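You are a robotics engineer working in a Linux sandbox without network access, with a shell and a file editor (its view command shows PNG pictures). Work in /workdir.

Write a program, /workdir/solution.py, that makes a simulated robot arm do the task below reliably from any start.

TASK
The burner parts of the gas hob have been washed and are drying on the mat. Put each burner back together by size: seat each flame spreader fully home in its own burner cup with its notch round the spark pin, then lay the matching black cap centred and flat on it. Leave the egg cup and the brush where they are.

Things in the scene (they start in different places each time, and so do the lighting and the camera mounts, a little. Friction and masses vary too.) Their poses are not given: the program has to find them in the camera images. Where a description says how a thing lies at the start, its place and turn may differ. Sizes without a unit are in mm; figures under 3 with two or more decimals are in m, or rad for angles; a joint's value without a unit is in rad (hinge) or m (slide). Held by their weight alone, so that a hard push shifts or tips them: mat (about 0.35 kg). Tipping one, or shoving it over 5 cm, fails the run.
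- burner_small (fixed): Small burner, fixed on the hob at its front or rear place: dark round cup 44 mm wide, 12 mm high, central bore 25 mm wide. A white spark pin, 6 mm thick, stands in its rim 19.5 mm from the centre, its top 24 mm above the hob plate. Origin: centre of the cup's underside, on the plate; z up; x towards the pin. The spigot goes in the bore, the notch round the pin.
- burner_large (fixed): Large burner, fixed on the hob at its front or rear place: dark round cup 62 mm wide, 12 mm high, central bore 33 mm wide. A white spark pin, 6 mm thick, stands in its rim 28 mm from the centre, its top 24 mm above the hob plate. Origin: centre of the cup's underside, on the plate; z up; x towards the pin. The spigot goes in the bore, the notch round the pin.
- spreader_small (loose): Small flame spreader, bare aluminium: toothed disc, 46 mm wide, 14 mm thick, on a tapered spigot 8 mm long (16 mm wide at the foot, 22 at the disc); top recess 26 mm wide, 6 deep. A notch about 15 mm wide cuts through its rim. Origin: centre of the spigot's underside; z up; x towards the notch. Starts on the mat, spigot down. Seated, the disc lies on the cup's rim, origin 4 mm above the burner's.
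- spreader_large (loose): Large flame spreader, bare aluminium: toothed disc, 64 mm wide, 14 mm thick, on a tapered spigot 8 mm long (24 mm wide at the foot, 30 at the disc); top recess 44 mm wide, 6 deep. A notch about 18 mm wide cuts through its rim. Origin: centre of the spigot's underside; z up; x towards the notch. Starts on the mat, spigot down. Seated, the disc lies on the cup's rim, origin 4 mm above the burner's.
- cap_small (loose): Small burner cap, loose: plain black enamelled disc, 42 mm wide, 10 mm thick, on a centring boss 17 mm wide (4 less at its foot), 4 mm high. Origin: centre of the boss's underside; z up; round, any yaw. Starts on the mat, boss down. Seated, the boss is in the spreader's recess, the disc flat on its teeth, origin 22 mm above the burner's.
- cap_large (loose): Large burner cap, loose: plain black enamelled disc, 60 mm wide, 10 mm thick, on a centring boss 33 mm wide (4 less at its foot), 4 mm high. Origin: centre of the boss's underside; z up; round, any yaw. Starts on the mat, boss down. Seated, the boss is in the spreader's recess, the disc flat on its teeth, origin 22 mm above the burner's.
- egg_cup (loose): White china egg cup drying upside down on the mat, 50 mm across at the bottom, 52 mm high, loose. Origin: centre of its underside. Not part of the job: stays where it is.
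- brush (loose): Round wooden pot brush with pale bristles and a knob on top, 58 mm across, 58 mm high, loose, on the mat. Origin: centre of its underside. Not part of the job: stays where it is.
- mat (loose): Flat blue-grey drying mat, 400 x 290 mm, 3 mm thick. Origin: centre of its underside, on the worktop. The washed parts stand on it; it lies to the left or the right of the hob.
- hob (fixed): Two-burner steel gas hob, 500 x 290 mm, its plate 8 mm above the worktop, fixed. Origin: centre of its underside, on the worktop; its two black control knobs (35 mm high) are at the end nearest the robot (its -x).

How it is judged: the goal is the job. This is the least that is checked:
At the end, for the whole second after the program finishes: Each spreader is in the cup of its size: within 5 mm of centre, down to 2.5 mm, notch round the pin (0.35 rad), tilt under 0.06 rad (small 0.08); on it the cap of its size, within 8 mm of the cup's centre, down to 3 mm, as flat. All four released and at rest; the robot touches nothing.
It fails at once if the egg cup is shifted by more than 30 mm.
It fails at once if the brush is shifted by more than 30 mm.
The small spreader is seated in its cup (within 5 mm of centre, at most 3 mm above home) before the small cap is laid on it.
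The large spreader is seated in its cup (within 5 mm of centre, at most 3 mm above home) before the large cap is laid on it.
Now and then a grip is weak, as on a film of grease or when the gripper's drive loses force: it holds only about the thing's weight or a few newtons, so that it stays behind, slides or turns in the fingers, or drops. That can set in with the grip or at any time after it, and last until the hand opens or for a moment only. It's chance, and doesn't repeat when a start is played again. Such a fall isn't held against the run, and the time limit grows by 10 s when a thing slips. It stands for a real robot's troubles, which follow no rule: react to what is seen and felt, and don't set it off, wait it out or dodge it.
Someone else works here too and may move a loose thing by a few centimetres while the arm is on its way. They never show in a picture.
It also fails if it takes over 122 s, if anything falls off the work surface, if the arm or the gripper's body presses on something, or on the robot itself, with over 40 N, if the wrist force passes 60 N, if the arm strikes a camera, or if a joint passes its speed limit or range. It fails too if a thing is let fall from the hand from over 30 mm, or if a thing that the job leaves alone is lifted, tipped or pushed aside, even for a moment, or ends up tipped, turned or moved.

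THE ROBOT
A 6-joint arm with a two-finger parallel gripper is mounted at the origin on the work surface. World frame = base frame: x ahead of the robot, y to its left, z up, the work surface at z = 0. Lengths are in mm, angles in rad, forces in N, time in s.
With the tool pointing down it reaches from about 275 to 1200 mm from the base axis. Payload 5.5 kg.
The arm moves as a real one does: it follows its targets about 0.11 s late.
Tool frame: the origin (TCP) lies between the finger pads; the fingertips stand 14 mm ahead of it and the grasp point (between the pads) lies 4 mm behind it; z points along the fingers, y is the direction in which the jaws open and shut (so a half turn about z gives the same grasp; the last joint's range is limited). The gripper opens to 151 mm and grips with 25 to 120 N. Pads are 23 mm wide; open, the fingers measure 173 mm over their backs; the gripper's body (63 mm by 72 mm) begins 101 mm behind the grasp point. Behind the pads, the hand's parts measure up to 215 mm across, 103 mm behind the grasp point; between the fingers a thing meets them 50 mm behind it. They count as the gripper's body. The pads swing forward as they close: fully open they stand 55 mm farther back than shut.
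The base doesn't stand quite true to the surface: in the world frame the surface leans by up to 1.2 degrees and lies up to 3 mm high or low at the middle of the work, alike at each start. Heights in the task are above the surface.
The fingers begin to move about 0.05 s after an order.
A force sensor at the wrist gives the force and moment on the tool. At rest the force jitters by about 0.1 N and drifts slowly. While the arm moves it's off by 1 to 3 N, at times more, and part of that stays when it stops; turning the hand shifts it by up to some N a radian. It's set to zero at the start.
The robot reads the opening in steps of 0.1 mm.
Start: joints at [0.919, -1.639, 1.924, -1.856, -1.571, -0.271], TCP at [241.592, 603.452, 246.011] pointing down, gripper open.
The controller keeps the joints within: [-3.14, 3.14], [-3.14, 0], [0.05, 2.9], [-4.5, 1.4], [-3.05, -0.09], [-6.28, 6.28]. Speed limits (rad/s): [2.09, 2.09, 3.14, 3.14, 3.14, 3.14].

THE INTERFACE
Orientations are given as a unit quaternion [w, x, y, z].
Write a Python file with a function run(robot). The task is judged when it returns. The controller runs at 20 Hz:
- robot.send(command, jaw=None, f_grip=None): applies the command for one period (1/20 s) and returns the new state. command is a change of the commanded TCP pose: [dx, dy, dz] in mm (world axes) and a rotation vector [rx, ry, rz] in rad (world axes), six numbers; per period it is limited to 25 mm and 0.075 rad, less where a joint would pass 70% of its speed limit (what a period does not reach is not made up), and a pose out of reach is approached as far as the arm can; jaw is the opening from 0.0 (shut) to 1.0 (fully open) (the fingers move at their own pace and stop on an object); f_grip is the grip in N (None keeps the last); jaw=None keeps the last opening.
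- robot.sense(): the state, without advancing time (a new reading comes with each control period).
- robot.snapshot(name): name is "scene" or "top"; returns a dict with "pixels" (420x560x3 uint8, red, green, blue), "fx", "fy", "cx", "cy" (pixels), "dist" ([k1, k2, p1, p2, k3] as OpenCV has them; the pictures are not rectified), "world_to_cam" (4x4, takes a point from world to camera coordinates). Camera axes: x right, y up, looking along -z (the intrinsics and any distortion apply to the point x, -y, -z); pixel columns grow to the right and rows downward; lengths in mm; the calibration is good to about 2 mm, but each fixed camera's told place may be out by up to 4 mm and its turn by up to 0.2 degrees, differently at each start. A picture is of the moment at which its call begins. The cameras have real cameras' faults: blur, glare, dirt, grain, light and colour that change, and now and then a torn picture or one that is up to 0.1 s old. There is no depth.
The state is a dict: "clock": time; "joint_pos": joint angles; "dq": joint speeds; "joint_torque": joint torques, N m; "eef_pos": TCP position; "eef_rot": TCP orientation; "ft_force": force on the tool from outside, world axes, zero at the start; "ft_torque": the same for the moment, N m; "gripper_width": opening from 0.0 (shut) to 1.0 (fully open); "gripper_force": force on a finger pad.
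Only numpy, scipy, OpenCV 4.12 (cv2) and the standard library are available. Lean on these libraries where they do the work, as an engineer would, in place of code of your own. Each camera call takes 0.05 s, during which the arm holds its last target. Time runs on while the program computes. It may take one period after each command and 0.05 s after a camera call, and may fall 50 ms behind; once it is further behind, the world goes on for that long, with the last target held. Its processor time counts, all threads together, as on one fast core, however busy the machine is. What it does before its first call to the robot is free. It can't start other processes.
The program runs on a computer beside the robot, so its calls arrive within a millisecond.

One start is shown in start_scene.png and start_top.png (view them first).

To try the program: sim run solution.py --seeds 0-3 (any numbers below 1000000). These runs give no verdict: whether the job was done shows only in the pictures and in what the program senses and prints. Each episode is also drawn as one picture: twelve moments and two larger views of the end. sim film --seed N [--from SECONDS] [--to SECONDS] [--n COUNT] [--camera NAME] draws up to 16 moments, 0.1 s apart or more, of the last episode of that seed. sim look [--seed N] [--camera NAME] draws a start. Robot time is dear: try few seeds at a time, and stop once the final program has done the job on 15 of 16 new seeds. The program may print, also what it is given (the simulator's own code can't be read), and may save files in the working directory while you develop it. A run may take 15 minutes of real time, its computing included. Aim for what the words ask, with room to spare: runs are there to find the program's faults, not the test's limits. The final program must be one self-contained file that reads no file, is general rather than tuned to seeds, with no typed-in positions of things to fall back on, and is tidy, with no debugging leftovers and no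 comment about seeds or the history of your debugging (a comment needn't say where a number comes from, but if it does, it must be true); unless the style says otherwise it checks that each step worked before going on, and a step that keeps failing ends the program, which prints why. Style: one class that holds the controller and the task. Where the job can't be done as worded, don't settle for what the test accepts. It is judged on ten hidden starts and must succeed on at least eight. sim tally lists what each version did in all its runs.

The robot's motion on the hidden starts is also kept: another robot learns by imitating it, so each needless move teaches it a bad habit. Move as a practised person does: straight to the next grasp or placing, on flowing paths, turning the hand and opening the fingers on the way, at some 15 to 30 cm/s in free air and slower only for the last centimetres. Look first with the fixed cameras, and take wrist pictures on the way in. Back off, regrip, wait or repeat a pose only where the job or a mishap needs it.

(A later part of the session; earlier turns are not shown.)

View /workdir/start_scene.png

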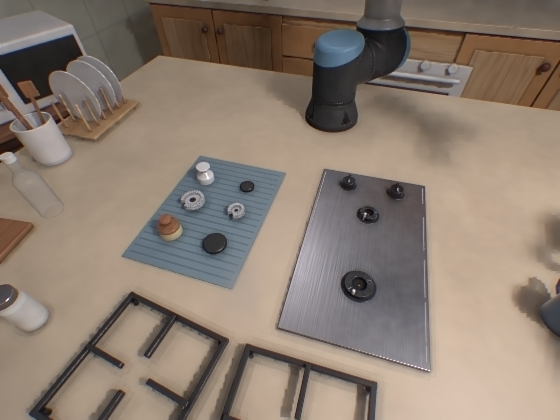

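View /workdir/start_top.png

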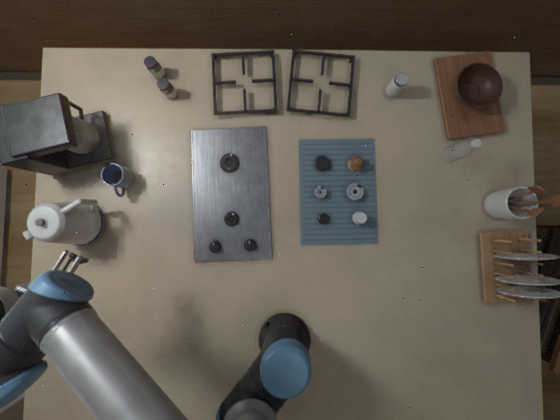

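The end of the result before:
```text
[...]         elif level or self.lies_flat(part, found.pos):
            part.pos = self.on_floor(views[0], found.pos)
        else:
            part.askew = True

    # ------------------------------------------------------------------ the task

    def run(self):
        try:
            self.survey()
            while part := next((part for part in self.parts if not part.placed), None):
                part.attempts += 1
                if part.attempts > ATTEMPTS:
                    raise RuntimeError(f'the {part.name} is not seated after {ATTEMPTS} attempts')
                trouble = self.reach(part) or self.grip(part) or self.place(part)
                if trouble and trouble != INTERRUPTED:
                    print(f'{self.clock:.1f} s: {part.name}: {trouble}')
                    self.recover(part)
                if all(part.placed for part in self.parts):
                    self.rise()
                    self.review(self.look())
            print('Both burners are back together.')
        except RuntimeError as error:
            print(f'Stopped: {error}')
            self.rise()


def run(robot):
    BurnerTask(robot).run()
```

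```bash
cd /workdir; sed -n 262,615p solution.py
```

```text
        self.mat, self.hob = slabs

    def match(self, thing, view, centre, half):
        """How well the picture's edges match the thing's (0 to 1), on a grid of places round centre."""
        cell, z = 2.0, centre[2] + thing.middle
        centre = self.for_camera(view, centre)
        rim = int((thing.radius + 0.5 * thing.height + 4) / cell)
        span = (np.broadcast_to(half, 2) / cell).astype(int)

        def edges(image):
            return np.dstack([cv2.Sobel(image, cv2.CV_32F, dx, 1 - dx, scale=1 / 8) for dx in (0, 1)])

        grid = np.indices((2 * rim + 1,) * 2).reshape(2, -1).T * cell - rim * cell + centre[:2]
        rays = (np.c_[grid, np.full(len(grid), z)] - view.eye).astype(np.float32)
        shares = self.render(thing, centre, np.eye(3), view.eye, rays, 1.1, notched=False)
        window = (centre[:2] - (span + rim) * cell, 2 * (span + rim) + 1, z, cell)
        clear = self.overhead(view, view.clear, *window).astype(np.float32)
        found = edges(self.overhead(view, view.image, *window))
        found *= (clear / np.sqrt(np.sum(found ** 2, axis=2) + 0.15 ** 2))[..., None]
        scores = []
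        for backdrop in thing.backdrops:
            wanted = edges((shares @ (thing.shades - np.float32(backdrop))).reshape(2 * rim + 1, -1, 2))
            weight = np.linalg.norm(wanted, axis=2)
            wanted, weight = wanted / weight.sum(), weight / weight.sum()
            in_view = cv2.matchTemplate(clear, weight, cv2.TM_CCORR)
            scores.append(cv2.matchTemplate(found, wanted, cv2.TM_CCORR) / np.maximum(in_view, 0.5))
        return np.max(scores, axis=0), in_view, (np.moveaxis(np.indices(in_view.shape), 0, -1) - span) * cell

    def search(self, thing, views, centre, half, slab=None):
        """The best place for the thing round centre, its score, and how much of it is in view."""
        matches = [self.match(thing, view, centre, half) for view in views]
        score, in_view, shifts = matches[0]
        if len(views) > 1:      # the cameras need not agree exactly
            slack = np.ones((9, 9) if slab else (3, 3))
            score = (score + cv2.dilate(matches[1][0], slack)) / 2
        places = centre[:2] + shifts
        for other in self.others(thing):
            if other.pos[2] + other.middle > centre[2] + 2:     # no room here at this height
                apart = np.hypot(*np.moveaxis(places - other.pos[:2], -1, 0))
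                score[apart < 0.6 * (other.radius + thing.radius)] = -1
        if slab:
            score[self.inset(slab, places) < 0] = -1
        best = np.unravel_index(np.argmax(score), score.shape)
        peak = np.maximum(score - 0.9 * score[best], 1e-12) * (np.abs(places - places[best]).max(axis=2) < 5)
        place = np.append(np.tensordot(peak, places) / peak.sum(), centre[2])
        return place, score[best], in_view[best]

    def comparison(self, thing, view, pos):
        """A function giving the mismatch between the picture round pos and the thing in a given pose.

        The faces' and the background's colours are solved for, and only steps between neighbouring
        pixels are compared, so that lighting and shadows matter little.
        """
        shift = self.for_camera(view, pos) - pos
        middle = pos + shift + [0, 0, thing.middle]
        centre = self.project(view, middle)
        pixel = view.matrix[2] @ np.append(middle, 1) / view.focal
        n = int(1.3 * (thing.radius + 0.5 * thing.height + 12) / pixel)
        uv = np.moveaxis(np.indices((2 * n + 1,) * 2), 0, -1) - n + np.round(centre).astype(int)
        uv = np.clip(uv, 0, np.array(view.clear.shape[::-1]) - 1)
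        rays = (np.dstack([uv, np.ones(uv.shape[:2])]) @ view.back.T).astype(np.float32)
        cover = self.render(thing, pos + shift, np.eye(3), view.eye, rays.reshape(-1, 3), 2.0, False)
        used = cover.sum(axis=1).reshape(uv.shape[:2]) > expit(-(6 + pixel) / 2)
        used &= view.clear[uv[..., 1], uv[..., 0]] > 0
        index = np.cumsum(used).reshape(used.shape) - 1
        across, down = used[1:] & used[:-1], used[:, 1:] & used[:, :-1]
        first = np.r_[index[1:][across], index[:, 1:][down]]
        second = np.r_[index[:-1][across], index[:, :-1][down]]
        uv, rays = uv[used], rays[used]
        colours = view.image[uv[:, 1], uv[:, 0]]
        steps = colours[first] - colours[second]
        steps = steps / np.sqrt(np.sum(steps ** 2) + 1e-6)
        slope = (uv - centre) * pixel / thing.radius
        bearing = np.arctan2(slope[:, 1], slope[:, 0])[:, None] * np.arange(4)
        waves = np.c_[np.cos(bearing), np.sin(bearing[:, 1:])]

        def mismatch(pose):
            turn = (Rotation.from_rotvec([*pose[4:], 0]) * Rotation.from_rotvec([0, 0, pose[3]])).as_matrix()
            origin = pose[:3] + shift + thing.middle * ([0, 0, 1] - turn[:, 2])
            shares = self.render(thing, origin, turn, view.eye, rays, 0.4 * pixel)
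            basis = np.c_[shares, shares[:, 1:2] * slope, shares[:, -1:] * slope,
                          (1 - shares.sum(axis=1, keepdims=True)) * waves]
            basis = basis[first] - basis[second]
            normal = basis.T @ basis + 1e-3 * np.eye(basis.shape[1])
            return (steps - basis @ np.linalg.solve(normal, basis.T @ steps)).ravel()

        return mismatch

    def fit(self, thing, views, pos, yaw, any_turn=False, lifted=False, tilts=()):
        """Refine a place and turn; also the height if `lifted`, and the tilt about the given level axes."""
        comparisons = [self.comparison(thing, view, pos) for view in views]
        turning = thing.kind in ('spreader', 'burner')

        def mismatch(pose):
            return np.concatenate([compare(pose) for compare in comparisons])

        unit = np.eye(6)
        pose = np.r_[pos, yaw, 0.0, 0.0]
        if turning and any_turn:
            turns = self.wrap(np.linspace(0, 2 * np.pi, 28 if thing.notch else 54, endpoint=False))
            costs = [np.sum(mismatch(pose + unit[3] * turn) ** 2) for turn in turns]
            costs[0] -= 0.012       # in doubt, keep the turn expected
            pose[3] += turns[np.argmin(costs)]
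        free = [unit[0], unit[1]] + [unit[2]] * lifted + [unit[3] / thing.radius] * turning
        free = np.array(free + [np.r_[np.zeros(4), axis] / thing.radius for axis in tilts])

        def slopes(x):
            here = mismatch(pose + x @ free)
            return np.transpose([(mismatch(pose + x @ free + 0.2 * way) - here) / 0.2 for way in free])

        result = least_squares(lambda x: mismatch(pose + x @ free), np.zeros(len(free)), slopes,
                               x_scale=2.0, ftol=2e-3, max_nfev=7)
        pose = pose + result.x @ free
        return SimpleNamespace(pos=pose[:3], yaw=pose[3], tilt=pose[4:], quality=1 - 2 * result.cost / len(views))

    def survey(self):
        """Find everything with both cameras, and learn how far the two disagree."""
        views = [self.look('scene', 3), self.look('top', 3)]
        self.scene_eye = views[0].eye
        self.find_slabs(views)
        terms, differences = [], []
        for name in ('burner_large', 'burner_small', 'knob_left', 'knob_right', 'brush', 'egg_cup',
                     'spreader_large', 'cap_large', 'cap_small', 'spreader_small'):
            thing = self.things[name]
            slab = self.mat if thing.loose else self.hob
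            along, half = {'burner': (0, (160, 30)), 'knob': (-200, (40, 110))}.get(
                thing.kind, (0, slab.half @ np.abs(self.axes(slab.yaw))))
            centre = np.append(slab.centre + along * self.axes(slab.yaw)[0], slab.top)
            thing.pos, score, _ = self.search(thing, views, centre, half, slab)
            if score < 0.25:
                raise RuntimeError(f'cannot find the {thing.name}')
            thing.pos, from_top = (self.search(thing, [view], thing.pos, 14)[0] for view in views)
            if thing.kind in ('burner', 'spreader', 'cap'):
                terms.append(self.terms(thing.pos))
                differences.append((from_top - thing.pos)[:2])
        terms = np.array(terms)
        self.top_bias = np.linalg.solve(terms.T @ terms + np.diag([0, 0.5, 0.5]), terms.T @ differences)
        self.offset = self.top_bias / 2
        for slab in (self.mat, self.hob):       # these were found in the mean of the two pictures
            slab.centre = slab.centre - self.terms(slab.centre) @ self.top_bias / 2
        for thing in self.things.values():
            if thing.kind in ('burner', 'spreader', 'cap'):
                both = self.fit(thing, views, thing.pos, 0.0, any_turn=True)
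                thing.pos, thing.yaw = self.fit(thing, views[:1], both.pos, both.yaw).pos, both.yaw

    def track(self, view):
        """Follow the loose things that someone has moved; True if there are any."""
        moved = False
        for thing in self.things.values():
            if not thing.loose or thing.placed or thing.askew or thing.pos is None:
                continue
            pos, score, in_view = self.search(thing, [view], thing.pos, 70)
            _, old_score, old_in_view = self.search(thing, [view], thing.pos, 4)
            elsewhere = (np.linalg.norm(pos - thing.pos) > 6 and in_view > 0.5
                         and score > max(GOOD_MATCH, old_score + 0.15))
            thing.missing = not elsewhere and old_in_view > 0.6 and old_score < 0.7 * GOOD_MATCH
            if elsewhere:
                print(f'{self.clock:.1f} s: the {thing.name} has been moved by {pos-thing.pos} {score:.2f} hand {self.hand[:3]-pos}')
                thing.pos, moved = self.on_floor(view, pos), True
                if thing.kind in ('spreader', 'cap'):
                    found = self.fit(thing, [view], thing.pos, thing.yaw, any_turn=True)
                    thing.pos, thing.yaw = found.pos, found.yaw
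        return moved

    def on_floor(self, view, pos):
        """Slide a place along the camera's line of sight until it rests on mat, hob or worktop."""
        for floor in (HOB_TOP, MAT_TOP, 0.0):
            place = pos + (pos - view.eye) * (floor - pos[2]) / (pos[2] - view.eye[2])
            if self.floor_at(place[:2]) >= floor:
                return place

    def lies_flat(self, part, pos):
        """Whether a part at this place touches nothing that could prop it up."""
        return (abs(self.inset(self.mat, pos[:2])) > 0.45 * part.radius
                and not -part.radius - 4 < self.inset(self.hob, pos[:2]) < 0.45 * part.radius + 4
                and all(np.linalg.norm((other.pos - pos)[:2]) > other.radius + part.radius + 2
                        for other in self.others(part)))

    def at_home(self, part, found):
        """Whether a fitted pose is that of the part in its seat."""
        off = found.pos - self.seat_of(part)
        turned = abs(self.wrap(found.yaw - self.burner_of(part).yaw)) if part.notch else 0.0
        print(f'   home? {part.name} {off} {turned:.2f} tilt {found.tilt} q {found.quality:.2f}')
        return (np.linalg.norm(off[:2]) < 3.3 and off[2] < 2.5 and turned < 0.3
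                and np.linalg.norm(found.tilt) < 0.12 and found.quality > 0.25)

    def astray(self, view):
        """The first newly placed part that the picture does not show in its seat."""
        for part in self.parts:
            if part.placed and not part.checked:
                _, score, in_view = self.search(part, [view], part.pos, 4)
                if in_view > 0.7:
                    found = self.fit(part, [view], part.pos, self.burner_of(part).yaw)
                    print(f'   score {score:.2f}', end='')
                    if score < 0.7 * GOOD_MATCH or not self.at_home(part, found):
                        return part
                    part.checked = True
        return None

    # ------------------------------------------------------------------ motion

    @property
    def clock(self):
        return self.state['clock']

    @property
    def width(self):
        return self.state['gripper_width'] * STROKE

    @staticmethod
    def tip_drop(width):
        """How far the fingertips stand below the TCP: they swing back as the hand opens."""
        return TIP_AHEAD - FINGER_LINK + np.sqrt(FINGER_LINK ** 2 - (width / 2 + 0.5) ** 2)

    @property
    def tips(self):
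        return self.hand[2] - self.tip_drop(self.width)

    def read_pose(self, near_yaw):
        """The hand's x, y, z and yaw."""
        x_axis = (WORKTOP_LEAN.inv() * Rotation.from_quat(self.state['eef_rot'], scalar_first=True)).apply([1, 0, 0])
        yaw = near_yaw + self.wrap(np.arctan2(x_axis[1], x_axis[0]) - near_yaw)
        return np.append(WORKTOP_LEAN.inv().apply(self.state['eef_pos'] - WORKTOP_ORIGIN), yaw)

    def command(self, pose):
        """Send the hand towards a pose for one period, square to the worktop."""
        change = pose - self.sent
        change /= max(1.0, np.linalg.norm(change[:3]) / 22.0, abs(change[3]) / 0.072)
        self.sent = self.sent + change
        wanted = WORKTOP_LEAN * Rotation.from_euler('ZX', [self.sent[3], np.pi])
        turn = (wanted * self.sent_turn.inv()).as_rotvec()
        self.sent_turn = wanted
        self.state = self.robot.send(np.r_[WORKTOP_LEAN.apply(change[:3]), turn],
                                     jaw=self.opening / STROKE, f_grip=GRIP)
        self.hand = self.read_pose(self.hand[3])
        self.recent.append(self.hand)
        self.forces.append(self.state['ft_force'])
        self.free_force = self.free_force + 0.1 * (self.forces[-1] - self.free_force)

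    def step(self):
        """One period along the route, whose corners and changes of speed are smoothed."""
        self.waited = 0 if self.route else self.waited + 1
        self.trail.append(self.route.popleft() if self.route else self.trail[-1])
        self.command(SMOOTHING @ np.array(self.trail))

    def halt(self, pose):
        """Drop the route and stop at this pose."""
        self.route.clear()
        self.waited = 0
        self.trail.extend([pose] * len(SMOOTHING))

    def arrived(self, within):
        if self.route:
            return False
        if np.linalg.norm((self.hand - self.trail[-1]) * [1, 1, 1, 30]) < within:
            return True
        if self.waited > 40:
            raise RuntimeError('the arm does not get to its goal')
        if self.waited == 20:       # at rest short of the goal: a command was cut short, so send the rest again
            self.sent = self.hand
            self.sent_turn = Rotation.from_quat(self.state['eef_rot'], scalar_first=True)
        return False

    def bumped(self):
        before, *_, now = np.linalg.norm(np.array(self.forces) - self.free_force, axis=1)
        return now > before + 6.0

    def set_route(self, poses, speeds):
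        """Time a chain of poses so that neither the hand nor the first and last joints go too fast."""
        poses = np.array([self.trail[-1], *poses])
        legs = np.diff(poses, axis=0)
        reach = np.maximum(np.hypot(poses[:, 0], poses[:, 1]), 1.2 * WRIST_OFFSET)
        swing = np.diff(np.arctan2(poses[:, 1], poses[:, 0]) - np.arcsin(WRIST_OFFSET / reach))
        times = np.max([np.linalg.norm(legs[:, :3], axis=1) / speeds, np.abs(legs[:, 3]) / TURN_SPEED,
                        np.abs(swing) / BASE_SPEED, np.abs(swing - legs[:, 3]) / WRIST_SPEED], axis=0)
        times = np.r_[0.0, np.cumsum(times)]
        ticks = np.arange(1, times[-1] / PERIOD + 1) * PERIOD
        self.route = deque(np.transpose([np.interp(ticks, times, column) for column in poses.T]))

    def route_to(self, goal, part, entry, load=0.0):
        """An arch over the things on the way, which ends with a straight descent of at least `entry`.

        `load` is how far the part hangs below the fingertips, if it is in the hand.
        """
        start = self.trail[-1]
        opening = 2 * part.radius if load else 2 * (part.radius + JAW_PLAY)
        length = np.linalg.norm(goal[:2] - start[:2])
        share = np.linspace(0, 1, 41)
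        path = start + share[:, None] * (goal - start)
        path[:, 2] = np.linspace(start[2] + (14 if load else 0), goal[2] + entry, len(share))
        path[:, 2] += min(0.12 * length, 40) * np.sqrt(share * (1 - share))
        for thing in self.others(part if load else None):
            gap = np.linalg.norm(path[:, :2] - self.for_arm(thing.pos), axis=1) - thing.radius - opening / 2
            near = gap < (KNUCKLE_THICK + 12 if thing.height > KNUCKLE_HEIGHT else PAD_THICK + 10) + 15 * (not load)
            over = thing.pos[2] + thing.height + 13 + load + self.tip_drop(opening)
            path[near, 2] = np.maximum(path[near, 2], over)
        corners = np.sort(ConvexHull(np.r_[np.c_[share, path[:, 2]], [(0, -1e3), (1, -1e3)]]).vertices)[:-2]
        path[:, 2] = np.interp(share, share[corners], path[corners, 2])
        self.set_route([*path, goal + [0, 0, min(15.0, entry), 0], goal],
                       np.r_[NEAR_SPEED, [FREE_SPEED] * 40, 1.3 * NEAR_SPEED, 0.6 * NEAR_SPEED])

    def follow(self, within):
        while not self.arrived(within):
            self.step()

    def rise(self):
        """Lift the hand clear of everything."""
        pose = self.trail[-1].copy()
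        pose[2] = max(pose[2], CLEAR_HEIGHT)
        self.set_route([pose], 0.8 * FREE_SPEED)
        self.follow(5.0)

    # ------------------------------------------------------------------ taking a part

    def finger_room(self, part, yaws, tips):
        """The gap that the open fingers leave to the part's neighbours, for each yaw of the hand."""
        room = np.full(len(yaws), np.inf)
        if tips < HOB_TOP + 1:
            reach = part.radius + JAW_PLAY + PAD_THICK
            corners = np.array([(x, y) for x in (-PAD_WIDTH / 2, PAD_WIDTH / 2) for y in (-reach, reach)])
            room = -self.inset(self.hob, part.pos[:2] + corners @ np.moveaxis(self.axes(yaws), 2, 0)).max(axis=1)
        for other in self.others(part):
            away = other.pos[:2] - part.pos[:2]
            x = np.abs(away @ [np.cos(yaws), np.sin(yaws)])
            y = np.abs(away @ [-np.sin(yaws), np.cos(yaws)]) - part.radius
            for wide, thick, height in ((PAD_WIDTH, PAD_THICK, 0), (KNUCKLE_WIDTH, KNUCKLE_THICK, KNUCKLE_HEIGHT)):
                rings = other.rings[other.pos[2] + other.rings[:, 0] > tips + height - 1]
                if len(rings):
                    distance = np.hypot(np.maximum(x - wide / 2, 0), y - np.clip(y, 0, JAW_PLAY + thick))
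                    room = np.minimum(room, distance - np.max(rings[:, 1] + rings[:, 3]))
        return room

    def facing(self, pos):
        """The hand's yaw at which, in this place, the scene camera looks between the fingers."""
        x, y, _ = self.scene_eye - pos
        return np.arctan2(y, x)

    def choose_grasp(self, part):
        """The hand's pose and opening for a part: room for the fingers, a good view, little turning."""
        now = self.trail[-1][3]
        yaws = now + np.linspace(-np.pi, np.pi, 145)
        cost = 0.5 * np.abs(yaws - now) + 3 * (np.abs(yaws) > YAW_LIMIT)
        tips = part.pos[2] + part.tip_height
        if part.askew:      # pinch it where its rim is at mid height
            lean = np.arctan2(part.tilt[1], part.tilt[0])
            cost += 20 * np.linalg.norm(part.tilt) * np.abs(np.cos(yaws - lean))
            floor = max(self.floor_at(part.pos[:2] + (part.radius + 20) * np.array([np.cos(a), np.sin(a)]))
                        for a in np.arange(12) * np.pi / 6)
            tips = max(tips - 1, floor + 1.5)
        elif part.notch:
            placing = yaws + self.wrap(self.burner_of(part).yaw - part.yaw)
            cost += 1.5 * self.wrap(placing - self.facing(self.seat_of(part)), np.pi) ** 2 + 3 * (np.abs(placing) > YAW_LIMIT)
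        else:
            cost += 0.8 * self.wrap(yaws - self.facing(self.seat_of(part)), np.pi) ** 2
```

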